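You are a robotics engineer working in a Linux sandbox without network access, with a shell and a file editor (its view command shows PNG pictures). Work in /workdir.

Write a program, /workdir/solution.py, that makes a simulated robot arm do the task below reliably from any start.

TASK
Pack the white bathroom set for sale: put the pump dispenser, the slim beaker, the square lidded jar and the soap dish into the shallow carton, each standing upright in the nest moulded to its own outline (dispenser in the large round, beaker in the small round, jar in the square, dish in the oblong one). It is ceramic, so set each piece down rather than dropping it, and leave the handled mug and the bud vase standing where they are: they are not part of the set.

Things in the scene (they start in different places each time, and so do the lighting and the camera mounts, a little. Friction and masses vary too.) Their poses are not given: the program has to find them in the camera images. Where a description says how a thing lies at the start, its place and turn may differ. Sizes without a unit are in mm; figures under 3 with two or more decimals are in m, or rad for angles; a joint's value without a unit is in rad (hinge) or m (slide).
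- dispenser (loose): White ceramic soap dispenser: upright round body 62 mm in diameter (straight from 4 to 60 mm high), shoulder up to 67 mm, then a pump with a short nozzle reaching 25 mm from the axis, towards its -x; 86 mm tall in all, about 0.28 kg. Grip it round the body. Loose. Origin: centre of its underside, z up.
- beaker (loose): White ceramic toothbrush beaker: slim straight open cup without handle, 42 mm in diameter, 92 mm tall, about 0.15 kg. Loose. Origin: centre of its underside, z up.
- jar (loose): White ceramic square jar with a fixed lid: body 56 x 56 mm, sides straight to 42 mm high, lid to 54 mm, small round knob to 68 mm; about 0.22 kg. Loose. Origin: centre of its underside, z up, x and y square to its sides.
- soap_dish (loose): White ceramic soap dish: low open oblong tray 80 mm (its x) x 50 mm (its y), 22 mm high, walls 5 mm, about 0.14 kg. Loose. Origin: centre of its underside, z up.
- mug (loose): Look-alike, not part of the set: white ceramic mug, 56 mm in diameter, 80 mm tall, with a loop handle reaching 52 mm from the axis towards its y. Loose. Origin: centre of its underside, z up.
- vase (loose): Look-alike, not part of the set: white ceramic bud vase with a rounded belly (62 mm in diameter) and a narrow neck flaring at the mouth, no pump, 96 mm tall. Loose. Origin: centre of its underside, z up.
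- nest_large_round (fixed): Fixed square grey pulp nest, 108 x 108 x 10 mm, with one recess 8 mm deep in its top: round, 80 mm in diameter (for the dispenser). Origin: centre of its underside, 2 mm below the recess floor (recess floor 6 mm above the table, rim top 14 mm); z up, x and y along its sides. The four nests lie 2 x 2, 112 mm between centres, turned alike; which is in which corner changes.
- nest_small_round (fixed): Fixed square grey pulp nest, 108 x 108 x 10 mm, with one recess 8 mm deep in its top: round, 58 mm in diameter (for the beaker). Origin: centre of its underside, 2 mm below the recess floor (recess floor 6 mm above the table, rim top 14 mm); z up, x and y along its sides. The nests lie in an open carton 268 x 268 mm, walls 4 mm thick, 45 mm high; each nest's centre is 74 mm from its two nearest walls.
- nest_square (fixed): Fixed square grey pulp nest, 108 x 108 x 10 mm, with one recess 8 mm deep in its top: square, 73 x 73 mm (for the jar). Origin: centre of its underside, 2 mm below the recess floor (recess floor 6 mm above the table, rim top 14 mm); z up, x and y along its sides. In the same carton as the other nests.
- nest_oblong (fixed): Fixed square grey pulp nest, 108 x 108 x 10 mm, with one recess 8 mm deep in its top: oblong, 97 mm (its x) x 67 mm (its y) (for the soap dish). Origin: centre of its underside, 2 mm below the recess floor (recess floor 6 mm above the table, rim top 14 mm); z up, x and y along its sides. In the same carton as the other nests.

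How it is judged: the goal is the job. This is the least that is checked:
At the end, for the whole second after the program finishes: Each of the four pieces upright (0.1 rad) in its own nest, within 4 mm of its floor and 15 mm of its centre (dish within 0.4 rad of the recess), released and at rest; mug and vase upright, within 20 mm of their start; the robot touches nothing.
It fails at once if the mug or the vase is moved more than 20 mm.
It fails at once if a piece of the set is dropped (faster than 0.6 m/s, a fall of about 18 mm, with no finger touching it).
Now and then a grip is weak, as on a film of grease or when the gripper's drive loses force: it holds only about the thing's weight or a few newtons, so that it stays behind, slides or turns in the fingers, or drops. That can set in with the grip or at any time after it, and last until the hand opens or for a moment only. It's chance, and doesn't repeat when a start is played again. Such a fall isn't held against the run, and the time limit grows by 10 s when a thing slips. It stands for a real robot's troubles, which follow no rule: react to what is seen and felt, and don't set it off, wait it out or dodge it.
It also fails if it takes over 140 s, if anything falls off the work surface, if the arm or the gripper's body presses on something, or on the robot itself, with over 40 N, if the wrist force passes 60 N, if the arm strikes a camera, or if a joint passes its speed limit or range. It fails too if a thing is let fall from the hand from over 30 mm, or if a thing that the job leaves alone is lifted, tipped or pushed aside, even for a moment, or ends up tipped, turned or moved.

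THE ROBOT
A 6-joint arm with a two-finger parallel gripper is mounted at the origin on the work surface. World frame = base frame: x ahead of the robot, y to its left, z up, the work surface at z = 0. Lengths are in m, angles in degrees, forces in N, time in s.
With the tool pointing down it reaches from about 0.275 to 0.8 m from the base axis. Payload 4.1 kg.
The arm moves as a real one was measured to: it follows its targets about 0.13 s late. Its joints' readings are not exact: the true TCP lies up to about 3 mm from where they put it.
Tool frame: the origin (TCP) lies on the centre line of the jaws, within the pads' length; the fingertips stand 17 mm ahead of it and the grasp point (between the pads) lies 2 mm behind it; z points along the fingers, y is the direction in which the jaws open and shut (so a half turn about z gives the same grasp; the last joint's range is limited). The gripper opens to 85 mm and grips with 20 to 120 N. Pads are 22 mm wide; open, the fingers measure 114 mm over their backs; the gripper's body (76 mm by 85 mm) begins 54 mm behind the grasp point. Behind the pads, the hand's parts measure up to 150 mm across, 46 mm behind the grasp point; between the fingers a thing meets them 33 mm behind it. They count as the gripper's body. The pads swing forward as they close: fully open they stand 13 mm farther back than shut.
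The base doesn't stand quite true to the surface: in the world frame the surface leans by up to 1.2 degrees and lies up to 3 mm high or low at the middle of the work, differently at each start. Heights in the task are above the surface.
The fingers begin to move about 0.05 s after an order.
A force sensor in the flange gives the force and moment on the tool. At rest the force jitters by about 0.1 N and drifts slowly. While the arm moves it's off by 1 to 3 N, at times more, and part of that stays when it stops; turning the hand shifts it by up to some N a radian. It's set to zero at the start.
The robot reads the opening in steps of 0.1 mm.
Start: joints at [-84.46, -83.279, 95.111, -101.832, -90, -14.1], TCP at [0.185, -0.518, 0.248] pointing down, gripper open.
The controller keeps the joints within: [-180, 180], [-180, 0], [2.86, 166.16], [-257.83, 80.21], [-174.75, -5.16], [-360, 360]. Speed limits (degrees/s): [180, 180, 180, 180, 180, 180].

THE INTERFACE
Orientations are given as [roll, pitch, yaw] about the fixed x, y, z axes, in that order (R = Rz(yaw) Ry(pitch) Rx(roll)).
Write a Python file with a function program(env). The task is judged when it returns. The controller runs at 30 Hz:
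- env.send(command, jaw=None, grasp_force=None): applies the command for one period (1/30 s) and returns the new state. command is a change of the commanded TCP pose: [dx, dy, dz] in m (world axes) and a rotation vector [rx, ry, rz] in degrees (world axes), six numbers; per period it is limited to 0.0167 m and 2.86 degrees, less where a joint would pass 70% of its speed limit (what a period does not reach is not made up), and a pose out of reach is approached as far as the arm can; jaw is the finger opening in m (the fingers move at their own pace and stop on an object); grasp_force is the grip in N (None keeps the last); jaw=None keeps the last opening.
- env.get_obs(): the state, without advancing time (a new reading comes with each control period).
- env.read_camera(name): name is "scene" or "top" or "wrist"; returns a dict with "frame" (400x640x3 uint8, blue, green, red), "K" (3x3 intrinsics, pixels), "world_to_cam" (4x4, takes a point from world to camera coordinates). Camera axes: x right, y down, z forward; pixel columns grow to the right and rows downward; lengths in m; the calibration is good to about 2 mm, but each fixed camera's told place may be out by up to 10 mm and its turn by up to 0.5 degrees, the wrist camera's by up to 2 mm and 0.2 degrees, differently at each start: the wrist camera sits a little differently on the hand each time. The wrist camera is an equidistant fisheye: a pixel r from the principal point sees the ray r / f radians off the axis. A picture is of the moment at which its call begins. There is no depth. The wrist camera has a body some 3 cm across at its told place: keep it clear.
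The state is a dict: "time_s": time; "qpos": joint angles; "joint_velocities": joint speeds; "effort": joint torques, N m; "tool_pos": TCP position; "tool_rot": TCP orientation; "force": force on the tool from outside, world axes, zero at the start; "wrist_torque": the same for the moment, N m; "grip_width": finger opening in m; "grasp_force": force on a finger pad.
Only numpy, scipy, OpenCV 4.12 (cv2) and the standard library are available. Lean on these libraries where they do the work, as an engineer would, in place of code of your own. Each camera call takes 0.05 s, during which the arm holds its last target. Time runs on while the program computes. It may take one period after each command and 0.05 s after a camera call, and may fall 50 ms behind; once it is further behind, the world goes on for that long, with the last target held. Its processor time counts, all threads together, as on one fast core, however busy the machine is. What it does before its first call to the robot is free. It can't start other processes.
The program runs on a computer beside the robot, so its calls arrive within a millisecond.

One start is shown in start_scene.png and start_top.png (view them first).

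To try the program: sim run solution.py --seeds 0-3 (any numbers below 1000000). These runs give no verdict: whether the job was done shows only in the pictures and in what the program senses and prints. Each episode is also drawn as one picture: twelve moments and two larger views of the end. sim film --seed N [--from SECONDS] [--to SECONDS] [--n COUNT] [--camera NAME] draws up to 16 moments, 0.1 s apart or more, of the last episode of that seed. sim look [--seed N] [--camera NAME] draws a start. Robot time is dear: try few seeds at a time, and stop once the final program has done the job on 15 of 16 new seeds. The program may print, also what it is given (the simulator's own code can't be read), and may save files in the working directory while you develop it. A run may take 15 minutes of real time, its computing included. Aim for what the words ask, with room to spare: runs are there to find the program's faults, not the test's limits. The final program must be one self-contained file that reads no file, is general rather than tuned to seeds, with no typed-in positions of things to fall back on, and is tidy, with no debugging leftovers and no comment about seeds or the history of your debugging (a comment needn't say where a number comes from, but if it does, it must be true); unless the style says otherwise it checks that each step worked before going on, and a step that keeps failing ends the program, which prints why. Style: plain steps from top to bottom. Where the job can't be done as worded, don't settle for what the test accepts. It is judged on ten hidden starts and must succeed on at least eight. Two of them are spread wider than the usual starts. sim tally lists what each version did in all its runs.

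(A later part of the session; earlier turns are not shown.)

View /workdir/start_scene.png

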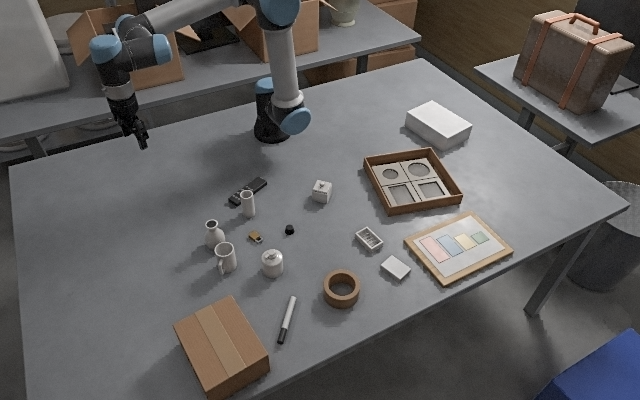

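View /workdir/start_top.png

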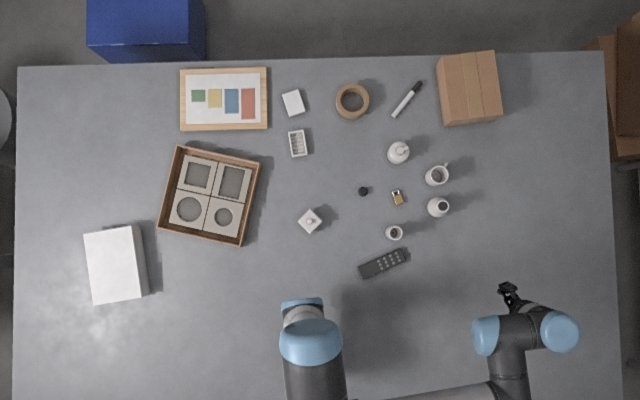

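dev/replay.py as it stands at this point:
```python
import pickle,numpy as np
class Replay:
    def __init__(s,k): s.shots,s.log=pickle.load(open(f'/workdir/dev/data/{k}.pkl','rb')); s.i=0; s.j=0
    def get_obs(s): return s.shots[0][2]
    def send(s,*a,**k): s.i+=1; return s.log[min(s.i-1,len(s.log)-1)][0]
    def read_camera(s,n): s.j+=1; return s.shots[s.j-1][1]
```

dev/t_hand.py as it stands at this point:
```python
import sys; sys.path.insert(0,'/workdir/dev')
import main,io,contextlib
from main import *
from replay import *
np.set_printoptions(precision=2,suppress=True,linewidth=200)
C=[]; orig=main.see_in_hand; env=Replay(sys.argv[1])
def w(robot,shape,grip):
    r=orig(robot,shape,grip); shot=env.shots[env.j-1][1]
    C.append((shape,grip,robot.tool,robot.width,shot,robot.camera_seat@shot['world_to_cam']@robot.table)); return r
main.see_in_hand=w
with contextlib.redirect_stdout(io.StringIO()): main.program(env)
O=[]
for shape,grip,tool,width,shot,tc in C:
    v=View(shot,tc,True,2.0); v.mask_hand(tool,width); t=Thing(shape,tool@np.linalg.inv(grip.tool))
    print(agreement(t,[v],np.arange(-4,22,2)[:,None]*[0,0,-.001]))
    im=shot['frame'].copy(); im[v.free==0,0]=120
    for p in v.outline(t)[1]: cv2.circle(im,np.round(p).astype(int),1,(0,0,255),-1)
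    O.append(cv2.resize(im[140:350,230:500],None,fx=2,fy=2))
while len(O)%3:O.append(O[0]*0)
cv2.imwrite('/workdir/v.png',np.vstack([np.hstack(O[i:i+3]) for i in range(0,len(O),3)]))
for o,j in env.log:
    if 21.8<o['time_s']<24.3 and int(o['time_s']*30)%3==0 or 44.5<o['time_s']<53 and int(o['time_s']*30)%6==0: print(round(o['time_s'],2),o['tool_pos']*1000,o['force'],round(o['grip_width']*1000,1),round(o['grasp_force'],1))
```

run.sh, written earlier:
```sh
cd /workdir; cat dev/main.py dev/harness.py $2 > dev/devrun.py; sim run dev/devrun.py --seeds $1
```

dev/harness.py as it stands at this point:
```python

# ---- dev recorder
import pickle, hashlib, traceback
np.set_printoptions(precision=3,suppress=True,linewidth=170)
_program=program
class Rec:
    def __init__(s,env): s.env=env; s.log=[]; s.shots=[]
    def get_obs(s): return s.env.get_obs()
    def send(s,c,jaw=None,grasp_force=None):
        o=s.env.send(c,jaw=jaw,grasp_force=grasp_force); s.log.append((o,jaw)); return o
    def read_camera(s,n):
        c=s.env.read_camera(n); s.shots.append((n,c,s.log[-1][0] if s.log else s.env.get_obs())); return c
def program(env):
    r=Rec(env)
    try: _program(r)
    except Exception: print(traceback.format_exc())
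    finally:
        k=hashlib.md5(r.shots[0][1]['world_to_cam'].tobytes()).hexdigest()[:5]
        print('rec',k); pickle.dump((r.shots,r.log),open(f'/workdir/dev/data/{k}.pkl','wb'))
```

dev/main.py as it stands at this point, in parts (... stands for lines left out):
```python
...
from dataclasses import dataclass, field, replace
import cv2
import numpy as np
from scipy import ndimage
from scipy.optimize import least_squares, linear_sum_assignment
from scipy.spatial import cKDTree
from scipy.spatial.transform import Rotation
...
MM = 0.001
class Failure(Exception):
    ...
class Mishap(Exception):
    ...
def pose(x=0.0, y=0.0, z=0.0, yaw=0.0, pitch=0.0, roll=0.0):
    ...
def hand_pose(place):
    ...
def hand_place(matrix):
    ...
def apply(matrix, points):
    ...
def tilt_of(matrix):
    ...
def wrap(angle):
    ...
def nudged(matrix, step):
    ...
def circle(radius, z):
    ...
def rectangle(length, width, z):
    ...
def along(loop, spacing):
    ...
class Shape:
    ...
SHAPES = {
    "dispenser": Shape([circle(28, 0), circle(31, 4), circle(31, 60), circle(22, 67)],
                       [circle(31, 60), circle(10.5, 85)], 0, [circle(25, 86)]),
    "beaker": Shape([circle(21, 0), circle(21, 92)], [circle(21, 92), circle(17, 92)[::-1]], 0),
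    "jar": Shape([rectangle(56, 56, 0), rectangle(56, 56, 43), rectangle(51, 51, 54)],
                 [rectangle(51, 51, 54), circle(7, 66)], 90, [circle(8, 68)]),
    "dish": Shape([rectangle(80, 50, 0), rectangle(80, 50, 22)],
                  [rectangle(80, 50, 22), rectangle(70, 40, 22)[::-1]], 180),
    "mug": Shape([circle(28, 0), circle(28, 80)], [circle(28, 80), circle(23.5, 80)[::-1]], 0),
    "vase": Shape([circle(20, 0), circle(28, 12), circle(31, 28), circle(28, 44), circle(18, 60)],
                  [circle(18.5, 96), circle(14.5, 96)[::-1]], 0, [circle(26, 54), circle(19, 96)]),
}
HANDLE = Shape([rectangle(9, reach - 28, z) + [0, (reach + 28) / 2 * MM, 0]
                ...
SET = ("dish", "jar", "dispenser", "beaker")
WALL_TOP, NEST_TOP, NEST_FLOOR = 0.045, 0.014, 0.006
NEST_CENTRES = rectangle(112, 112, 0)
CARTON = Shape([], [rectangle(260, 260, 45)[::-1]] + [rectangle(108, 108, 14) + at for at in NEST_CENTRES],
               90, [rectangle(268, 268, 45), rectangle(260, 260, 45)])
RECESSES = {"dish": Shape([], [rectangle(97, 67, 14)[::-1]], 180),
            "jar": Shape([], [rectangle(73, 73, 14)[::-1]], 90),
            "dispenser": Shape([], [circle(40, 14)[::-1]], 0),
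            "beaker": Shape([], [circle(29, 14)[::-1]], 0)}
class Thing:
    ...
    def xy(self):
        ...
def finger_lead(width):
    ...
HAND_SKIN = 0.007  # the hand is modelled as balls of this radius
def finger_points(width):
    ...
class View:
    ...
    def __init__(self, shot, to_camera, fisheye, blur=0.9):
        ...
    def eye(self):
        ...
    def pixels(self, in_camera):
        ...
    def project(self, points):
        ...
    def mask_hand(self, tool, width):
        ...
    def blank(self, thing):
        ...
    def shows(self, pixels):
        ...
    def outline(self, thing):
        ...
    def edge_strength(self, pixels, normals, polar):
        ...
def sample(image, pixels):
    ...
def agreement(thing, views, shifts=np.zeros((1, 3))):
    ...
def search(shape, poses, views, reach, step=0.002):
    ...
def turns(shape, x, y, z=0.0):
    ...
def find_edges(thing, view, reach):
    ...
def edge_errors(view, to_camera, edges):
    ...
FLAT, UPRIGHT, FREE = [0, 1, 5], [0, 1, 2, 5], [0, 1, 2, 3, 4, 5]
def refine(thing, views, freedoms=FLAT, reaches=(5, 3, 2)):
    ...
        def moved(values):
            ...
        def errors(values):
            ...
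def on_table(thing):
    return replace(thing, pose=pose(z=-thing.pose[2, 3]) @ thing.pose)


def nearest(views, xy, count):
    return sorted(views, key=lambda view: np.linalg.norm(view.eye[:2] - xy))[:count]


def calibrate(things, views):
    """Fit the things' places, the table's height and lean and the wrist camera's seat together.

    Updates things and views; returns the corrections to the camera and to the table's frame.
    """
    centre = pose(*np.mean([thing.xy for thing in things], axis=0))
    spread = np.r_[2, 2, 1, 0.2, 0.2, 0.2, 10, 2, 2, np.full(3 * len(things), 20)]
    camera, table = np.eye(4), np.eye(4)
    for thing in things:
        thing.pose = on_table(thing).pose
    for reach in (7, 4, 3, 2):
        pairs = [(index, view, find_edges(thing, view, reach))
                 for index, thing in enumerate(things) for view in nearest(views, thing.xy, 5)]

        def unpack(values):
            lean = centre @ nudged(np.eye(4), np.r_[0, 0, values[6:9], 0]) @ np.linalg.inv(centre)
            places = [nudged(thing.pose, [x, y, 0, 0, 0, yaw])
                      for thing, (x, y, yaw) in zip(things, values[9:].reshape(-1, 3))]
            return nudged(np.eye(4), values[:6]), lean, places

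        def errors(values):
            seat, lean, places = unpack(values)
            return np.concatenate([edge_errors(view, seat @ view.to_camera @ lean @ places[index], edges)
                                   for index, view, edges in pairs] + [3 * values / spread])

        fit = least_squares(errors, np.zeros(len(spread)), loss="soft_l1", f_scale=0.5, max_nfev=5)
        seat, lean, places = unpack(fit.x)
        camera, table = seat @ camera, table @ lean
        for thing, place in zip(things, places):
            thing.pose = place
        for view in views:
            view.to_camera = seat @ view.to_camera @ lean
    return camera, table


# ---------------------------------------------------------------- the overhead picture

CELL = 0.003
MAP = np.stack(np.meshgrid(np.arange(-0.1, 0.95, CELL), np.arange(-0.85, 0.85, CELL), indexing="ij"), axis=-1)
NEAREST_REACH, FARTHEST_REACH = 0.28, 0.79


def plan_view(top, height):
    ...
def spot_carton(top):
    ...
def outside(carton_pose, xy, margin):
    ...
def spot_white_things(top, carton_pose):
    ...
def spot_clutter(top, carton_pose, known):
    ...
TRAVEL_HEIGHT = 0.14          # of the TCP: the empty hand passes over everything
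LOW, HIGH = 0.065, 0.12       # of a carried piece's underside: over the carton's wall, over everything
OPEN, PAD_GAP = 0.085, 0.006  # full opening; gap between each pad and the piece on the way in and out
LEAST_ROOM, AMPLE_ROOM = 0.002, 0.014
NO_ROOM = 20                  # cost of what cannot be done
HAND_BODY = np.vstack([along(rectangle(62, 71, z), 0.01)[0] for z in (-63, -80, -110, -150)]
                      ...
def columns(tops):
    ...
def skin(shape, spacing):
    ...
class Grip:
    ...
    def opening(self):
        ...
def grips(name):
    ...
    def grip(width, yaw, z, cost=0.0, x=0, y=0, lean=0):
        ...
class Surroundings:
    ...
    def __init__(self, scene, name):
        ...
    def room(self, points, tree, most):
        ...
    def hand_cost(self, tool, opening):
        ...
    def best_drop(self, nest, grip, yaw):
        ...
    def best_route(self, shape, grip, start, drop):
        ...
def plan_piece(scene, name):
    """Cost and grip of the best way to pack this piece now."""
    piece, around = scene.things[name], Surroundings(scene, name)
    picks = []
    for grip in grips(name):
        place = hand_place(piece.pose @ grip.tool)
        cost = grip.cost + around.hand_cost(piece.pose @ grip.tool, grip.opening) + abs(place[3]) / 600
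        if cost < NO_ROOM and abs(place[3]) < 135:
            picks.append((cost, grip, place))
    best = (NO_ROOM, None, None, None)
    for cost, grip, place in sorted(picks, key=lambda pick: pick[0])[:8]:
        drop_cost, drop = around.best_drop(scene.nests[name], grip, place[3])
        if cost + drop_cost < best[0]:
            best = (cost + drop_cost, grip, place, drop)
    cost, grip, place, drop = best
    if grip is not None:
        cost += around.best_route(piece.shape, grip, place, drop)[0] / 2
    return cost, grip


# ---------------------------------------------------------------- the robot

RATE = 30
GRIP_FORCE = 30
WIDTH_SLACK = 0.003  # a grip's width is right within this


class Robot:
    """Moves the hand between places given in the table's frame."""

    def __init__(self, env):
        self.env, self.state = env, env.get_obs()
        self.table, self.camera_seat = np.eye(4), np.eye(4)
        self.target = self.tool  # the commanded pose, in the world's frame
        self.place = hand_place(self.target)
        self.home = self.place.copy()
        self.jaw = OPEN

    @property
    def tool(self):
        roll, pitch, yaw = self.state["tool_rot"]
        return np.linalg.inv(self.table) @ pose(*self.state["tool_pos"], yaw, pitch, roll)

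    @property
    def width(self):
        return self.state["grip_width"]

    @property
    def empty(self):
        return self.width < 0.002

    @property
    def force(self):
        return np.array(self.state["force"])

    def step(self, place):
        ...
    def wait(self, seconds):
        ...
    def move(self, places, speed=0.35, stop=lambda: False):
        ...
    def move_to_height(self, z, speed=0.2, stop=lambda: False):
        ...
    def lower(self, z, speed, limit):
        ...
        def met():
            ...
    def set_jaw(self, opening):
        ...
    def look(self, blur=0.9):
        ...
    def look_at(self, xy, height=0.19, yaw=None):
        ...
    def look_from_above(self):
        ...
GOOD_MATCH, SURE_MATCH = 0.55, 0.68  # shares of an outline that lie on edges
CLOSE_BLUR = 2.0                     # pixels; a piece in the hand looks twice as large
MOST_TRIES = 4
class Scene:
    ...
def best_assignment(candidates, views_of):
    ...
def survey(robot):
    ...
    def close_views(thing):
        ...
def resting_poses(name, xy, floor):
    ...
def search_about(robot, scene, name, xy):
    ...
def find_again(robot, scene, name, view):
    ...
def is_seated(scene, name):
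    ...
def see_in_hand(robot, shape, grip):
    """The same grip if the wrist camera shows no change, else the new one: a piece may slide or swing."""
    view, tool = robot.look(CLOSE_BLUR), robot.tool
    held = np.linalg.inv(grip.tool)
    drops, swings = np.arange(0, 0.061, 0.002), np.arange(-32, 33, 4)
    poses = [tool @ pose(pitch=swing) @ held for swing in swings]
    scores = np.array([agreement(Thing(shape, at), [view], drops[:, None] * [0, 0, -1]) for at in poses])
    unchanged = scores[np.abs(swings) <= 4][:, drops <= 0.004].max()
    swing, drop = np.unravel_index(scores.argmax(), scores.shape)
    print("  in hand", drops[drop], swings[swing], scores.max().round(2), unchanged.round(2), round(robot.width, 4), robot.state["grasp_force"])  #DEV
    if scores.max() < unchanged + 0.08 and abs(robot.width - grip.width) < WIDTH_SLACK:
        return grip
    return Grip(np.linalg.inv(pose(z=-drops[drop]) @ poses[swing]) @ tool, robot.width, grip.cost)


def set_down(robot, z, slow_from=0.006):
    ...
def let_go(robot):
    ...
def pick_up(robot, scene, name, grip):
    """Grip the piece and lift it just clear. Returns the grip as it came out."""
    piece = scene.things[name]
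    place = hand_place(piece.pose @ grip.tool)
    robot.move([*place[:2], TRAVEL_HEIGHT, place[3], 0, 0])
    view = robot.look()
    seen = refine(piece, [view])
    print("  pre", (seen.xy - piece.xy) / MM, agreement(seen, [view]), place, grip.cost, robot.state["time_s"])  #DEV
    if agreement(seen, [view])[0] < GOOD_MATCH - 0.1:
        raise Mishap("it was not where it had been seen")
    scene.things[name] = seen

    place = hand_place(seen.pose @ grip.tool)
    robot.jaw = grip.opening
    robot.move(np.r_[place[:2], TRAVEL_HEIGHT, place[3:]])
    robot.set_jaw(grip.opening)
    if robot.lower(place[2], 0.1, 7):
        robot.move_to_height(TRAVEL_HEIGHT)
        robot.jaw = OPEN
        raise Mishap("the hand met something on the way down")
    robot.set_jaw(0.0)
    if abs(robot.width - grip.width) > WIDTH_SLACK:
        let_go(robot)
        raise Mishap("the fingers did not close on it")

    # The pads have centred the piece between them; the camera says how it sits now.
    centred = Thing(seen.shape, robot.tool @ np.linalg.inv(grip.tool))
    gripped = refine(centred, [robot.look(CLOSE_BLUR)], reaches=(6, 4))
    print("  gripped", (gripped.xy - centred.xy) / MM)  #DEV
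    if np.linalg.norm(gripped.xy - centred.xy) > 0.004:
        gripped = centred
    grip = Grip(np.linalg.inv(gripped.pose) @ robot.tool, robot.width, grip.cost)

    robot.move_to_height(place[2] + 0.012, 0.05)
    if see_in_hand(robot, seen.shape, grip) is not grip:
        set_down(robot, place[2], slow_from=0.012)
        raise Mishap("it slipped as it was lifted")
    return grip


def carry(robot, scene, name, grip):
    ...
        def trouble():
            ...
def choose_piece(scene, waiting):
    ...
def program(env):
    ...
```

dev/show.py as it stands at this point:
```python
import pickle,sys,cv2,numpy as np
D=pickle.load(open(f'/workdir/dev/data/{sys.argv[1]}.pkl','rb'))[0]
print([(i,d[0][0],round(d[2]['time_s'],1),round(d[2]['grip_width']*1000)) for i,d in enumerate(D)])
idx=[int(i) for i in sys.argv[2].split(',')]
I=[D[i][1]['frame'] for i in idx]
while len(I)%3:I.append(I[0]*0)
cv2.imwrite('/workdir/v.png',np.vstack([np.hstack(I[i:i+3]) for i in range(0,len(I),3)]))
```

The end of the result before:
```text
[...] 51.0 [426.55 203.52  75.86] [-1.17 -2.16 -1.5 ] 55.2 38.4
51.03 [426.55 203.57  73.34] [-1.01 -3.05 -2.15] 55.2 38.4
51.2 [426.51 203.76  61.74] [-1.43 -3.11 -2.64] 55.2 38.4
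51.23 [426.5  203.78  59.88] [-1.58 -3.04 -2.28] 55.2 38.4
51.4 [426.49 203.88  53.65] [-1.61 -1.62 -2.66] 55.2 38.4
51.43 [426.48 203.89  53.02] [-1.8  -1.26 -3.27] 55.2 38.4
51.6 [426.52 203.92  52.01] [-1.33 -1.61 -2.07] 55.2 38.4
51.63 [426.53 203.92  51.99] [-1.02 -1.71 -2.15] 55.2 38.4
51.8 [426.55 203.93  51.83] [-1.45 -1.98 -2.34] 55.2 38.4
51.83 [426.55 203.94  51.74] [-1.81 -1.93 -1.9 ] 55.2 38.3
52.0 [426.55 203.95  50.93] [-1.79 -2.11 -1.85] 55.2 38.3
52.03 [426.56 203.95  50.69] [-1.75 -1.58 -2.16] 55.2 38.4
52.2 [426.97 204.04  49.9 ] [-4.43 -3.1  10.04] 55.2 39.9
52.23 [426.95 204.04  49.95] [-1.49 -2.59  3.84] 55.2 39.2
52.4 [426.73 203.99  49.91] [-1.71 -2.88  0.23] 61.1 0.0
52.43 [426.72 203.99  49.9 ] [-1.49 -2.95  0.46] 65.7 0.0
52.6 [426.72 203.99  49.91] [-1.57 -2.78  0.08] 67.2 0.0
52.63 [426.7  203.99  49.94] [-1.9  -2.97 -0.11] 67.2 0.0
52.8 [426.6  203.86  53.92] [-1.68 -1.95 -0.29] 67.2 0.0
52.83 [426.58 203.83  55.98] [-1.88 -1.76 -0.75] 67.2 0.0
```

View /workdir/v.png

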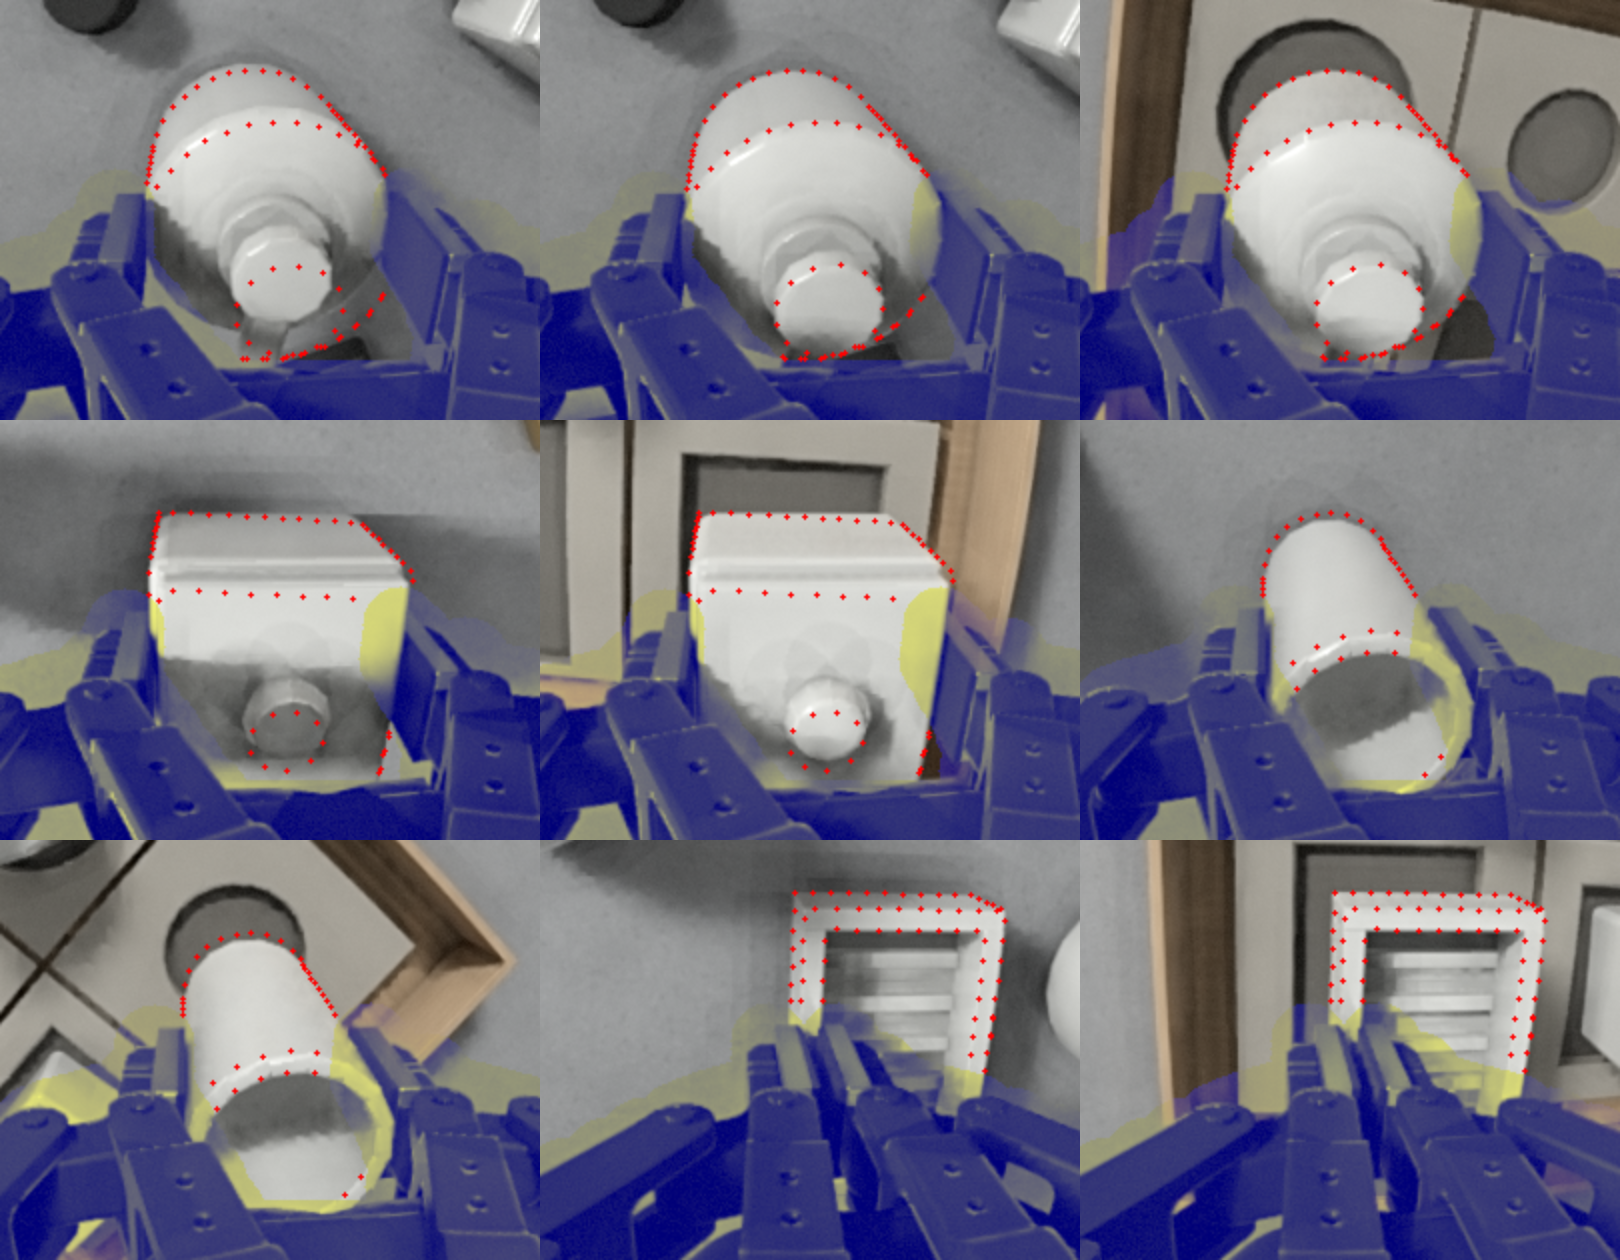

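```bash
cd /workdir; cat > dev/ed.py <<'E'
class Ed:
    def __init__(s,f='/workdir/dev/main.py'): s.f=f; s.s=open(f).read()
    def rep(s,a,b):
        assert s.s.count(a)==1,(s.s.count(a),a)
        s.s=s.s.replace(a,b)
    def cut(s,a,b,new):
        i=s.s.index(a); j=s.s.index(b,i); s.s=s.s[:i]+new+s.s[j:]
    def save(s): open(s.f,'w').write(s.s)
E
python3 - <<'E'
import sys; sys.path.insert(0,'/workdir/dev')
from ed import Ed
e=Ed()
e.cut('def calibrate','# ---------------------------------------------------------------- the overhead','''def calibrate(things, views):
    """Fit the things' places, the table's height and lean and the wrist camera's seat together.

    Updates things and views; returns the corrections to the camera and to the table's frame.
    """
    centre = pose(*np.mean([thing.xy for thing in things], axis=0))
    starts, told = [on_table(thing).pose for thing in things], [view.to_camera for view in views]
    spread = np.r_[1, 1, 0.1, 0.1, 0.1, 10, 2, 2, np.full(3 * len(things), 20)]  # mm and degrees

    def adopt(values):
        seat = nudged(np.eye(4), np.r_[values[:2], 0, values[2:5]])
        table = nudged(centre, np.r_[0, 0, values[5:8], 0]) @ np.linalg.inv(centre)
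        for thing, start, (x, y, yaw) in zip(things, starts, values[8:].reshape(-1, 3)):
            thing.pose = nudged(start, [x, y, 0, 0, 0, yaw])
        for view, to_camera in zip(views, told):
            view.to_camera = seat @ to_camera @ table
        return seat, table

    def errors(values, sightings):
        adopt(values)
        return np.concatenate([edge_errors(view, view.to_camera @ thing.pose, edges)
                               for thing, view, edges in sightings] + [3 * values / spread])

    values = np.zeros(len(spread))
    for reach in (4, 3, 2):
        sightings = [(thing, view, find_edges(thing, view, reach))
                     for thing in things for view in nearest(views, thing.xy, 4)]
        values = least_squares(errors, values, args=(sightings,), loss="soft_l1", f_scale=0.7, max_nfev=6).x
        corrections = adopt(values)
    return corrections


''')
e.rep('''    unchanged = scores[np.abs(swings) <= 4][:, drops <= 0.004].max()
''','''    scores -= 0.004 * np.abs(swings)[:, None]  # a hanging piece is likelier to slide than to swing
    unchanged = scores[swings == 0, drops <= 0.002].max()
''')
e.rep('unchanged + 0.08','unchanged + 0.07')
e.rep('[robot.look(CLOSE_BLUR)], reaches=(6, 4))','[robot.look(CLOSE_BLUR)], [0, 1], (6, 4))')
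e.rep('''    if see_in_hand(robot, seen.shape, grip) is not grip:
''','''    if see_in_hand(robot, seen.shape, grip) is not grip or robot.weak:
''')
e.rep('''    @property
    def force(self):''','''    @property
    def weak(self):
        return self.state["grasp_force"] < 0.8 * GRIP_FORCE

    @property
    def force(self):''')
e.save()
E
cat >> dev/harness.py <<'E'
        w=[o for o,j in r.log if j==0 and o['grip_width']>0.002 and 0<o['grasp_force']<25]
        seg=[]
        for o in w:
            if seg and o['time_s']-seg[-1][-1]['time_s']<0.2: seg[-1].append(o)
            else: seg.append([o])
        for g in seg:
            if len(g)>2: print('WEAK',round(g[0]['time_s'],1),round(g[-1]['time_s'],1),g[0]['tool_pos'],round(g[0]['grip_width'],3),round(np.median([o['grasp_force'] for o in g]),1))
E
sed -i 's/if len(g)>2/if len(g)>2/' dev/harness.py
cat > dev/t_surv.py <<'E'
import sys; sys.path.insert(0,'/workdir/dev')
from main import *
from replay import *
import time
np.set_printoptions(precision=3,suppress=True,linewidth=200)
O=[]
for k in sys.argv[1:]:
    env=Replay(k); r=Robot(env); t=time.time(); sc=survey(r); print(time.time()-t)
    top=View(env.shots[0][1],env.shots[0][1]['world_to_cam']@r.table,False); im=cv2.resize(top.frame,None,fx=2,fy=2,interpolation=cv2.INTER_CUBIC)
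    for p in top.project(sc.clutter[sc.clutter[:,2]<0.006]): cv2.circle(im,(p*2).astype(int),0,(255,0,0),-1)
    for th in list(sc.things.values())+[sc.carton]:
        for p in top.project(apply(th.pose,skin(th.shape,0.01))): cv2.circle(im,(p*2).astype(int),0,(0,0,255),-1)
    O.append(im[100:620,280:1040])
if len(O)%2:O.append(O[0]*0)
cv2.imwrite('/workdir/v.png',np.vstack([np.hstack(O[i:i+2]) for i in range(0,len(O),2)]))
E
OMP_NUM_THREADS=1 python3 dev/t_surv.py af417; sh dev/run.sh 33-36
```

```text
{'dispenser': 0.92, 'beaker': 0.97, 'jar': 0.86, 'dish': 0.99, 'mug': 0.97, 'vase': 0.84} 7 [ 0.001  0.017  1.    -0.001] [-0.    -1.235  0.   ]
4.961855411529541
seed 33: ran (81.66 s, 5.79 s of it while the program computed)
  peaks (forces smoothed over 0.04 s; joint_speed as a share of its limit): {'wrist_N': 9.05, 'joint_speed': 0.64}
  printed:
    {'dispenser': 0.97, 'beaker': 0.97, 'jar': 0.88, 'dish': 0.98, 'mug': 0.93, 'vase': 0.83} 9 [-0.017 -0.006  1.     0.007] [-0.19  -1.833  0.   ]
    dish {'dish': 0.23, 'jar': 0.82, 'dispenser': 0.24, 'beaker': 0.44}
      pre [-0.11 -0.19] [0.956] [ 0.551 -0.16   0.026 -2.892  0.     0.   ] 0.0 22.8
      gripped [-0.246 -0.134]
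      in hand 0.002 0 0.87 0.87 0.0491 33.43559682369232
      route [ 0.551 -0.16   0.091 -2.974 -0.001 -0.   ] [ 0.623 -0.045  0.091 -5.604 -0.001 -0.   ] [ 0.536  0.07   0.032 -8.235 -0.001 -0.   ]
      in hand 0.002 0 0.87 0.87 0.0491 33.42863738536835
      set down 0.4 [ 0.261 -1.507  1.035] 0.0491
      seen dish [0.247 0.055] [0.975] 33.4667
    dispenser {'jar': 0.82, 'dispenser': 0.24, 'beaker': 0.44}
      pre [-0.14   0.149] [0.925] [ 0.558 -0.266  0.054  0.048  0.     0.   ] 0.0 35.6667
      gripped [-0.305  0.033]
      in hand 0.0 0 0.65 0.65 0.0605 33.71457785280654
      route [ 0.558 -0.266  0.119 -8.27   0.    -0.001] [  0.612  -0.05    0.119 -10.753   0.     -0.001] [  0.425   0.086   0.06  -13.236   0.     -0.001]
      in hand 0.054 -12 0.66 0.55 0.0605 33.71275395023986
      route [  0.425   0.086   0.172 -13.236 -12.     -0.001] [  0.42    0.087   0.172 -13.235 -12.     -0.001] [  0.414   0.088   0.113 -13.235 -12.     -0.001]
      in hand 0.056 0 0.59 0.57 0.0605 33.72299789953104
      set down -5.2 [-0.99  -1.032 -2.072] 0.0605
      seen dispenser [ 6.404 -0.766] [0.872] 49.2167
    jar {'jar': 0.52, 'beaker': 0.41}
      pre [ 0.223 -0.172] [0.823] [ 0.449 -0.338  0.033 89.829  0.     0.   ] 0 51.5417
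      gripped [-0.114  0.012]
      in hand 0.002 0 0.8 0.8 0.0555 34.7534716129303
      route [ 0.449 -0.338  0.098 89.6    0.    -0.001] [ 0.62  -0.159  0.098 85.682  0.    -0.001] [ 0.552  0.18   0.039 81.764  0.    -0.001]
      in hand 0.002 0 0.88 0.88 0.0555 34.80043888092041
      set down 0.8 [ 1.474 -2.542  0.428] 0.0555
      seen jar [ 0.3   -0.049] [0.906] 63.6417
    beaker {'beaker': 0.42}
      pre [ 0.132 -0.118] [0.905] [ 0.464 -0.421  0.061 -3.488  0.     0.   ] 0.0 66.275
      gripped [-0.214  0.21 ]
      in hand 0.0 0 0.82 0.82 0.0406 31.05767073109746
      route [ 0.464 -0.421  0.126 29.056 -0.     0.   ] [ 0.573 -0.112  0.126 30.41  -0.     0.   ] [ 0.441  0.196  0.067 31.764 -0.     0.   ]
      in hand 0.0 0 0.82 0.82 0.0406 31.025731824338436
      set down 0.3 [ 0.581 -1.834  1.011] 0.0406
      seen beaker [ 0.272 -0.515] [0.818] 79.075
      seen dish [ 0.413 -0.421] [0.99] 80.2583
      seen jar [ 0.25  -0.241] [0.964] 80.2583
      seen dispenser [ 6.957 -0.992] [0.964] 80.2583
      seen beaker [ 0.347 -0.136] [0.967] 80.2583
    All four pieces stand in their nests.
    rec b1795
seed 34: ran (85.85 s, 8.0 s of it while the program computed)
  peaks (forces smoothed over 0.04 s; joint_speed as a share of its limit): {'wrist_N': 11.21, 'joint_speed': 0.55}
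  printed:
    {'dispenser': 0.92, 'beaker': 0.85, 'jar': 0.89, 'dish': 0.97, 'mug': 0.93, 'vase': 0.86} 9 [-0.005  0.004  1.    -0.   ] [-1.879  0.843  0.   ]
    dish {'dish': 0.22, 'jar': 0.18, 'dispenser': 0.44, 'beaker': 0.23}
      pre [-0.282 -0.107] [0.95] [ 0.427 -0.177  0.026 -7.87   0.     0.   ] 0.0 22.9917
      gripped [-0.45  -0.138]
      in hand 0.004 0 0.83 0.81 0.0494 21.28506302833557
      set down -0.2 [ 0.688 -0.028 -0.811] 0.0494
    The dish needs another try: it slipped as it was lifted.
      seen dish [-163.545 -292.634] [0.997] 30.475
    dish {'dish': 0.22, 'jar': 0.18, 'dispenser': 0.44, 'beaker': 0.23}
      pre [-0.172  0.167] [0.969] [ 0.427 -0.178  0.026 -8.423  0.     0.   ] 0.0 31.75
      gripped [-0.489 -0.096]
      in hand 0.01 -12 0.95 0.6 0.0284 3.7698001036187634
      set down 12.2 [ 0.994 -0.221 -0.376] 0.0001
    The dish needs another try: it slipped as it was lifted.
      seen dish [-163.611 -292.93 ] [0.999] 37.4
    dish {'dish': 0.22, 'jar': 0.18, 'dispenser': 0.44, 'beaker': 0.23}
      pre [-0.07   0.116] [0.96] [ 0.427 -0.178  0.026 -8.613  0.     0.   ] 0.0 38.8
      gripped [-0.42  -0.191]
      in hand 0.004 0 0.84 0.84 0.0491 32.08598256111145
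      route [ 0.427 -0.178  0.091 -8.606 -0.001 -0.   ] [ 0.469 -0.031  0.091 -1.614 -0.001 -0.   ] [ 0.591  0.115  0.032  5.378 -0.001 -0.   ]
      in hand 0.002 0 0.87 0.87 0.0491 32.08044648170471
      set down 0.6 [0.869 0.006 0.433] 0.0491
      seen dish [ 0.355 -0.016] [0.965] 49.7333
    jar {'jar': 0.18, 'dispenser': 0.44, 'beaker': 0.23}
      pre [ 0.082 -0.044] [0.869] [ 0.545 -0.107  0.033  1.868  0.     0.   ] 0 51.45
      gripped [-1.384  0.348]
      in hand 0.004 -4 0.85 0.68 0.0556 33.989776968955994
      set down 0.3 [ 1.027 -0.194  0.179] 0.0556
    The jar needs another try: it slipped as it was lifted.
      seen jar [ -34.724 -333.5  ] [0.876] 58.8
    jar {'jar': 0.18, 'dispenser': 0.44, 'beaker': 0.23}
      pre [ 0.063 -0.048] [0.871] [ 0.545 -0.107  0.033  1.695  0.     0.   ] 0 59.9
      gripped [-1.331  0.397]
      in hand 0.004 -4 0.85 0.68 0.0555 34.01141166687012
      set down 0.3 [1.169 0.026 0.812] 0.0555
    The jar needs another try: it slipped as it was lifted.
      seen jar [ -34.757 -333.39 ] [0.87] 67.2167
    jar {'jar': 0.18, 'dispenser': 0.44, 'beaker': 0.23}
      pre [ 0.078 -0.011] [0.865] [ 0.545 -0.107  0.033  1.726  0.     0.   ] 0 68.3917
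      gripped [-1.323  0.454]
      in hand 0.004 -4 0.85 0.68 0.0556 33.922428488731384
      set down 0.3 [ 0.867 -0.056  0.687] 0.0556
    The jar needs another try: it slipped as it was lifted.
      seen jar [ -34.849 -333.234] [0.893] 75.7083
    jar {'jar': 0.18, 'dispenser': 0.44, 'beaker': 0.23}
      pre [ 0.084 -0.007] [0.87] [ 0.545 -0.107  0.033  1.862  0.     0.   ] 0 76.9583
      gripped [-1.278  0.442]
      in hand 0.004 -4 0.84 0.67 0.0556 33.95432889461517
      set down 2.3 [ 1.338  0.044 -1.087] 0.0556
    The jar needs another try: it slipped as it was lifted.
      seen jar [ -35.124 -332.837] [0.872] 84.0417
    jar {'jar': 0.18, 'dispenser': 0.44, 'beaker': 0.23}
    Stopped: the jar is not in its nest after 4 tries.
    rec 85147
    WEAK 25.6 28.4 [ 0.427 -0.178  0.023] 0.049 21.3
    WEAK 34.3 35.4 [ 0.427 -0.178  0.023] 0.05 3.7
    WEAK 81.7 82.0 [ 0.545 -0.107  0.033] 0.056 19.3
seed 35: ran (102.69 s, 6.92 s of it while the program computed)
  peaks (forces smoothed over 0.04 s; joint_speed as a share of its limit): {'wrist_N': 7.95, 'joint_speed': 0.55}
  printed:
    {'dispenser': 0.9, 'beaker': 0.94, 'jar': 0.89, 'dish': 0.99, 'mug': 0.96, 'vase': 0.86} 8 [-0.004  0.008  1.     0.001] [-0.05   1.675  0.   ]
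    dish {'dish': 0.38, 'jar': 0.5, 'dispenser': 0.36, 'beaker': 0.19}
      pre [-0.036  0.167] [0.979] [ 0.411 -0.325  0.026 26.755  0.     0.   ] 0.0 22.8833
      gripped [0.253 0.025]
      in hand 0.004 0 0.92 0.91 0.0491 33.06912302970886
      route [ 0.411 -0.325  0.091 26.771 -0.    -0.001] [ 0.353 -0.05   0.091 21.166 -0.    -0.001] [ 0.535  0.225  0.032 15.56  -0.    -0.001]
      in hand 0.004 0 0.84 0.83 0.0491 33.06637108325958
      set down 0.9 [1.343 1.605 0.908] 0.0491
      seen dish [ 0.074 -0.179] [0.98] 35.1167
    beaker {'jar': 0.5, 'dispenser': 0.36, 'beaker': 0.19}
      pre [ 0.093 -0.017] [0.868] [ 0.462 -0.008  0.061 -3.423  0.     0.   ] 0.0 37.0167
      gripped [-0.268 -0.024]
      in hand 0.0 0 0.84 0.84 0.0407 30.525979846715927
      route [ 0.462 -0.008  0.126 25.82   0.001  0.001] [ 0.484  0.242  0.126 28.19   0.001  0.001] [ 0.505  0.332  0.067 30.561  0.001  0.001]
      in hand 0.0 0 0.75 0.75 0.0407 30.495837572962046
      set down 0.8 [1.578 2.773 1.726] 0.0407
      seen beaker [ 0.188 -0.288] [0.986] 48.1167
    dispenser {'jar': 0.49, 'dispenser': 0.36}
      pre [ 0.033 -0.157] [0.882] [ 0.536 -0.255  0.054 -2.616  0.     0.   ] 0.0 50.675
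      gripped [-0.177 -0.194]
      in hand 0.004 0 0.82 0.8 0.0607 33.003228924935684
      route [ 0.536 -0.256  0.119 -8.435  0.     0.   ] [ 0.387 -0.057  0.119 -6.438  0.     0.   ] [ 0.397  0.303  0.06  -4.44   0.     0.   ]
      in hand 0.004 0 0.81 0.8 0.0607 33.00909836660139
      set down 0.6 [2.373 1.846 0.686] 0.0607
      seen dispenser [0.229 0.082] [0.887] 62.7417
    jar {'jar': 0.49}
      pre [0.218 0.101] [0.855] [ 0.552 -0.422  0.033 38.459  0.     0.   ] 0 65.625
      gripped [-1.359 -0.761]
      in hand 0.004 -4 0.94 0.74 0.0555 35.064228773117065
      set down 0.2 [1.617 1.572 1.052] 0.0555
    The jar needs another try: it slipped as it was lifted.
      seen jar [ 124.699 -616.945] [0.887] 73.6417
    jar {'jar': 0.49}
      pre [0.698 0.458] [0.843] [ 0.552 -0.422  0.033 38.49   0.     0.   ] 0 75.1583
      gripped [-1.575 -0.685]
      in hand 0.014 -4 0.95 0.56 0.0556 15.15335887670517
      set down 9.0 [ 1.286  1.454 -1.198] 0.0556
    The jar needs another try: it slipped as it was lifted.
      seen jar [ 124.707 -616.927] [0.89] 82.2417
    jar {'jar': 0.48}
      pre [0.646 0.406] [0.851] [ 0.552 -0.422  0.033 37.688  0.     0.   ] 0 83.7583
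      gripped [-1.54 -0.82]
      in hand 0.004 -4 0.94 0.75 0.0555 34.58728551864624
      set down 0.2 [1.413 2.352 0.898] 0.0555
    The jar needs another try: it slipped as it was lifted.
      seen jar [ 124.776 -617.007] [0.883] 91.7417
    jar {'jar': 0.48}
      pre [0.712 0.373] [0.852] [ 0.552 -0.423  0.033 37.555  0.     0.   ] 0 93.225
      gripped [-1.523 -0.799]
      in hand 0.004 -4 0.94 0.76 0.0555 34.57214713096619
      set down 0.2 [1.14  1.574 0.284] 0.0555
    The jar needs another try: it slipped as it was lifted.
      seen jar [ 124.835 -617.145] [0.883] 101.2083
    jar {'jar': 0.48}
    Stopped: the jar is not in its nest after 4 tries.
    rec b7055
    WEAK 77.7 79.6 [ 0.553 -0.422  0.029] 0.056 15.2
seed 36: ran (78.52 s, 6.15 s of it while the program computed)
  peaks (forces smoothed over 0.04 s; joint_speed as a share of its limit): {'wrist_N': 12.31, 'joint_speed': 0.46}
  printed:
    {'dispenser': 0.96, 'beaker': 0.95, 'jar': 0.92, 'dish': 0.97, 'mug': 0.93, 'vase': 0.87} 8 [-0.012 -0.004  1.     0.006] [ 0.111 -0.147  0.   ]
    dish {'dish': 0.3, 'jar': 0.34, 'dispenser': 0.38, 'beaker': 0.18}
      pre [-0.008 -0.133] [0.958] [ 0.543 -0.219  0.026 -1.831  0.     0.   ] 0.0 22.375
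      gripped [-0.168 -0.143]
      in hand 0.002 0 0.87 0.87 0.0491 33.664255142211914
      route [ 0.543 -0.219  0.091 -1.974 -0.001 -0.   ] [ 0.405  0.129  0.091 -2.546 -0.001 -0.   ] [ 0.428  0.238  0.032 -3.118 -0.001 -0.   ]
      in hand 0.0 0 0.88 0.88 0.0491 33.66057872772217
      set down 0.5 [0.675 1.654 1.297] 0.0491
      seen dish [0.156 0.011] [0.989] 34.1083
    jar {'jar': 0.34, 'dispenser': 0.38, 'beaker': 0.18}
      pre [ 0.3  -0.48] [0.813] [ 0.627 -0.097  0.033 20.716  0.     0.   ] 0 36.3667
      gripped [-1.518 -0.13 ]
      in hand 0.002 0 0.81 0.81 0.0555 35.3901207447052
      route [ 0.627 -0.097  0.098 20.73  -0.     0.001] [ 0.571  0.166  0.098  8.806 -0.     0.001] [ 0.435  0.349  0.039 -3.118 -0.     0.001]
      in hand 0.002 0 0.93 0.93 0.0555 35.45442581176758
      set down 0.6 [1.096 1.804 1.255] 0.0555
      seen jar [ 1.329 -0.54 ] [0.844] 47.9333
    beaker {'dispenser': 0.35, 'beaker': 0.18}
      pre [-0.074 -0.13 ] [0.895] [ 0.544 -0.009  0.061 -2.699  0.     0.   ] 0.0 49.95
      gripped [-0.354 -0.097]
      in hand 0.0 0 0.85 0.85 0.0416 30.565513875335455
      route [ 0.544 -0.009  0.126 30.098  0.001  0.   ] [ 0.545  0.168  0.126 28.49   0.001  0.   ] [ 0.546  0.344  0.067 26.882  0.001  0.   ]
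      in hand 0.0 0 0.8 0.8 0.0416 30.539804734289646
      set down 0.7 [1.27  2.109 0.59 ] 0.0416
      seen beaker [ 0.354 -0.297] [0.988] 61.1167
    dispenser {'dispenser': 0.35}
      pre [-0.093 -0.185] [0.928] [ 0.541 -0.358  0.054 -4.221  0.     0.   ] 0.0 63.95
      gripped [-0.29  -0.026]
      in hand 0.002 0 0.83 0.83 0.0607 33.38262658311578
      route [ 0.541 -0.358  0.119  1.638 -0.    -0.   ] [ 0.581  0.057  0.119  1.76  -0.    -0.   ] [ 0.54   0.232  0.06   1.882 -0.    -0.   ]
      in hand 0.002 0 0.86 0.86 0.0607 33.38050245802151
      set down 0.6 [1.533 2.819 1.44 ] 0.0607
      seen dispenser [ 0.257 -0.11 ] [0.873] 75.9167
      seen dish [ 0.439 -0.184] [0.996] 77.1
      seen jar [ 1.458 -0.387] [0.955] 77.1
      seen dispenser [0.404 0.033] [0.992] 77.1
      seen beaker [0.466 0.092] [0.976] 77.1
    All four pieces stand in their nests.
    rec d559a
seed 33 drawn, picture: /workdir/pics/film_10_33.png
seed 34 drawn, picture: /workdir/pics/film_10_34.png
seed 35 drawn, picture: /workdir/pics/film_10_35.png
seed 36 drawn, picture: /workdir/pics/film_10_36.png
4 run
```

```bash
cd /workdir; cp dev/main.py dev/main_old.py; cat > dev/x_hand.py <<'E'
import sys; sys.path.insert(0,'/workdir/dev')
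import main_old as main,io,contextlib
from replay import *
R=[]
orig=main.see_in_hand; op=main.pick_up
for k in ['b1795','85147','b7055','d559a']:
    env=Replay(k); cur={}
    def pk(robot,scene,name,grip):
        cur.clear(); cur.update(k=k,name=name,tool=grip.tool,looks=[]); R.append(dict(cur)); return op(robot,scene,name,grip)
    ol=main.Robot.look
    def look(s,blur=0.9):
        v=ol(s,blur)
        if blur==2: cur['looks'].append((env.shots[env.j-1][1],v.to_camera,s.tool,s.width,s.state['grasp_force'],s.state['time_s']))
        return v
    main.pick_up=pk; main.Robot.look=look
    with contextlib.redirect_stdout(io.StringIO()): main.program(env)
    main.Robot.look=ol
pickle.dump(R,open('/workdir/dev/data/hand.pk','wb')); print(len(R))
E
OMP_NUM_THREADS=1 python3 dev/x_hand.py
cat > dev/t_hand.py <<'E'
import sys; sys.path.insert(0,'/workdir/dev')
from main import *
import pickle
np.set_printoptions(precision=2,suppress=True,linewidth=200)
R=pickle.load(open('/workdir/dev/data/hand.pk','rb'))
blur=float(sys.argv[1]); O=[]
for r in R:
    V=[]
    for shot,tc,tool,w,f,t in r['looks']:
        v=View(shot,tc,True,blur); v.mask_hand(tool,w); V.append((v,tool,f,t))
    held=np.linalg.inv(r['tool']); v,tool,_,_=V[0]; piece=Thing(SHAPES[r['name']],tool@held)
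    pts,found,nrm=find_edges(piece,v,7); wt=np.linalg.norm(nrm,axis=1); nrm=nrm/(wt[:,None]+1e-9); polar=v.outline(piece)[3]
    bias=found-v.project(apply(piece.pose,pts))
    for v,tool,f,t in V[1:]:
        drops,swings=np.arange(0,0.061,0.001),np.arange(-32,33,4)
        S=np.array([np.tanh(v.edge_strength(v.project(apply(tool@pose(pitch=s)@held,pts)-drops[:,None,None]*[0,0,1])+bias,nrm,polar)/4)@wt/wt.sum() for s in swings])
        S-=0.004*abs(swings)[:,None]
        i,j=np.unravel_index(S.argmax(),S.shape); S2=S.copy(); S2[7:10,:5]=0
        print(r['k'],r['name'],round(t),round(f),'best',j,swings[i],S.max().round(2),'zero',S[8,:2].max().round(2),'other',S2.max().round(2),S[8,0:16:2])
        if r['k']=='b1795' and r['name']=='dispenser':
            im=v.frame.copy()
            for p in v.project(apply(tool@held,pts))+bias: cv2.circle(im,np.round(p).astype(int),0,(0,0,255),-1)
            O.append(cv2.resize(im[140:350,230:500],None,fx=2,fy=2))
cv2.imwrite('/workdir/v.png',np.hstack(O))
E
python3 dev/t_hand.py 0.9
```

View /workdir/v.png

```text
22
b1795 dish 26 33 best 0 0 0.95 zero 0.95 other 0.75 [0.95 0.92 0.71 0.47 0.37 0.33 0.3  0.37]
b1795 dish 30 33 best 1 0 0.9 zero 0.9 other 0.65 [0.89 0.87 0.62 0.41 0.36 0.3  0.3  0.35]
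b1795 dispenser 39 34 best 0 0 0.87 zero 0.87 other 0.56 [0.87 0.64 0.56 0.55 0.51 0.47 0.42 0.43]
b1795 dispenser 43 34 best 0 0 0.71 zero 0.71 other 0.49 [0.71 0.51 0.44 0.48 0.41 0.35 0.36 0.39]
b1795 dispenser 45 34 best 1 0 0.65 zero 0.65 other 0.48 [0.65 0.56 0.42 0.43 0.44 0.48 0.45 0.44]
b1795 jar 55 35 best 0 0 0.92 zero 0.92 other 0.6 [0.92 0.8  0.62 0.46 0.34 0.29 0.34 0.42]
b1795 jar 60 35 best 0 0 0.95 zero 0.95 other 0.61 [0.95 0.84 0.6  0.52 0.36 0.31 0.35 0.42]
b1795 beaker 70 31 best 0 0 0.97 zero 0.97 other 0.64 [0.97 0.82 0.59 0.57 0.47 0.42 0.39 0.38]
b1795 beaker 75 31 best 0 0 0.94 zero 0.94 other 0.59 [0.94 0.76 0.57 0.56 0.5  0.43 0.4  0.4 ]
85147 dish 27 21 best 0 0 0.93 zero 0.93 other 0.76 [0.93 0.91 0.7  0.38 0.32 0.28 0.34 0.37]
85147 dish 35 4 best 14 0 0.76 zero 0.27 other 0.76 [0.24 0.29 0.34 0.47 0.59 0.67 0.75 0.76]
85147 dish 42 32 best 0 0 0.95 zero 0.95 other 0.78 [0.95 0.92 0.71 0.39 0.32 0.29 0.33 0.37]
85147 dish 46 32 best 0 0 0.96 zero 0.96 other 0.75 [0.96 0.91 0.68 0.44 0.41 0.34 0.38 0.41]
85147 jar 55 34 best 0 0 0.89 zero 0.89 other 0.6 [0.89 0.68 0.64 0.5  0.46 0.38 0.33 0.34]
85147 jar 63 34 best 0 0 0.87 zero 0.87 other 0.56 [0.87 0.72 0.61 0.46 0.41 0.35 0.34 0.34]
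85147 jar 72 34 best 0 0 0.9 zero 0.9 other 0.55 [0.9  0.69 0.61 0.47 0.49 0.38 0.3  0.33]
85147 jar 81 34 best 0 0 0.91 zero 0.91 other 0.57 [0.91 0.67 0.62 0.5  0.49 0.4  0.32 0.33]
b7055 dish 27 33 best 0 0 0.96 zero 0.96 other 0.72 [0.96 0.93 0.78 0.49 0.41 0.41 0.44 0.48]
b7055 dish 31 33 best 0 0 0.86 zero 0.86 other 0.67 [0.86 0.83 0.6  0.46 0.35 0.3  0.32 0.36]
b7055 beaker 41 31 best 0 0 0.98 zero 0.98 other 0.68 [0.98 0.84 0.71 0.59 0.5  0.43 0.42 0.41]
b7055 beaker 44 30 best 0 0 0.87 zero 0.87 other 0.56 [0.87 0.73 0.58 0.49 0.4  0.31 0.26 0.25]
b7055 dispenser 54 33 best 1 0 0.93 zero 0.93 other 0.68 [0.93 0.8  0.69 0.64 0.6  0.56 0.57 0.57]
b7055 dispenser 59 33 best 0 0 0.93 zero 0.93 other 0.7 [0.93 0.77 0.7  0.68 0.64 0.59 0.56 0.53]
b7055 jar 69 35 best 0 0 0.97 zero 0.97 other 0.76 [0.97 0.9  0.64 0.55 0.46 0.41 0.4  0.54]
b7055 jar 79 15 best 11 0 0.91 zero 0.46 other 0.91 [0.45 0.46 0.47 0.51 0.64 0.9  0.9  0.75]
b7055 jar 87 35 best 0 0 0.96 zero 0.96 other 0.74 [0.96 0.91 0.65 0.55 0.48 0.41 0.39 0.54]
b7055 jar 97 35 best 0 0 0.97 zero 0.97 other 0.75 [0.97 0.91 0.66 0.55 0.49 0.42 0.41 0.56]
d559a dish 26 34 best 1 0 0.94 zero 0.94 other 0.77 [0.94 0.92 0.78 0.51 0.42 0.37 0.4  0.46]
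d559a dish 30 34 best 0 0 0.89 zero 0.89 other 0.78 [0.89 0.88 0.76 0.47 0.42 0.38 0.37 0.41]
d559a jar 40 35 best 0 0 0.91 zero 0.91 other 0.74 [0.91 0.82 0.59 0.46 0.34 0.31 0.36 0.54]
d559a jar 44 35 best 0 0 0.92 zero 0.92 other 0.74 [0.92 0.83 0.62 0.5  0.39 0.33 0.46 0.54]
d559a beaker 54 31 best 0 0 0.99 zero 0.99 other 0.73 [0.99 0.89 0.76 0.62 0.53 0.47 0.44 0.43]
d559a beaker 57 31 best 0 0 0.93 zero 0.93 other 0.65 [0.93 0.85 0.63 0.61 0.49 0.44 0.41 0.38]
d559a dispenser 68 33 best 0 0 0.93 zero 0.93 other 0.6 [0.93 0.81 0.63 0.57 0.53 0.5  0.46 0.45]
d559a dispenser 72 33 best 0 0 0.94 zero 0.94 other 0.66 [0.94 0.86 0.68 0.65 0.62 0.53 0.48 0.44]
```

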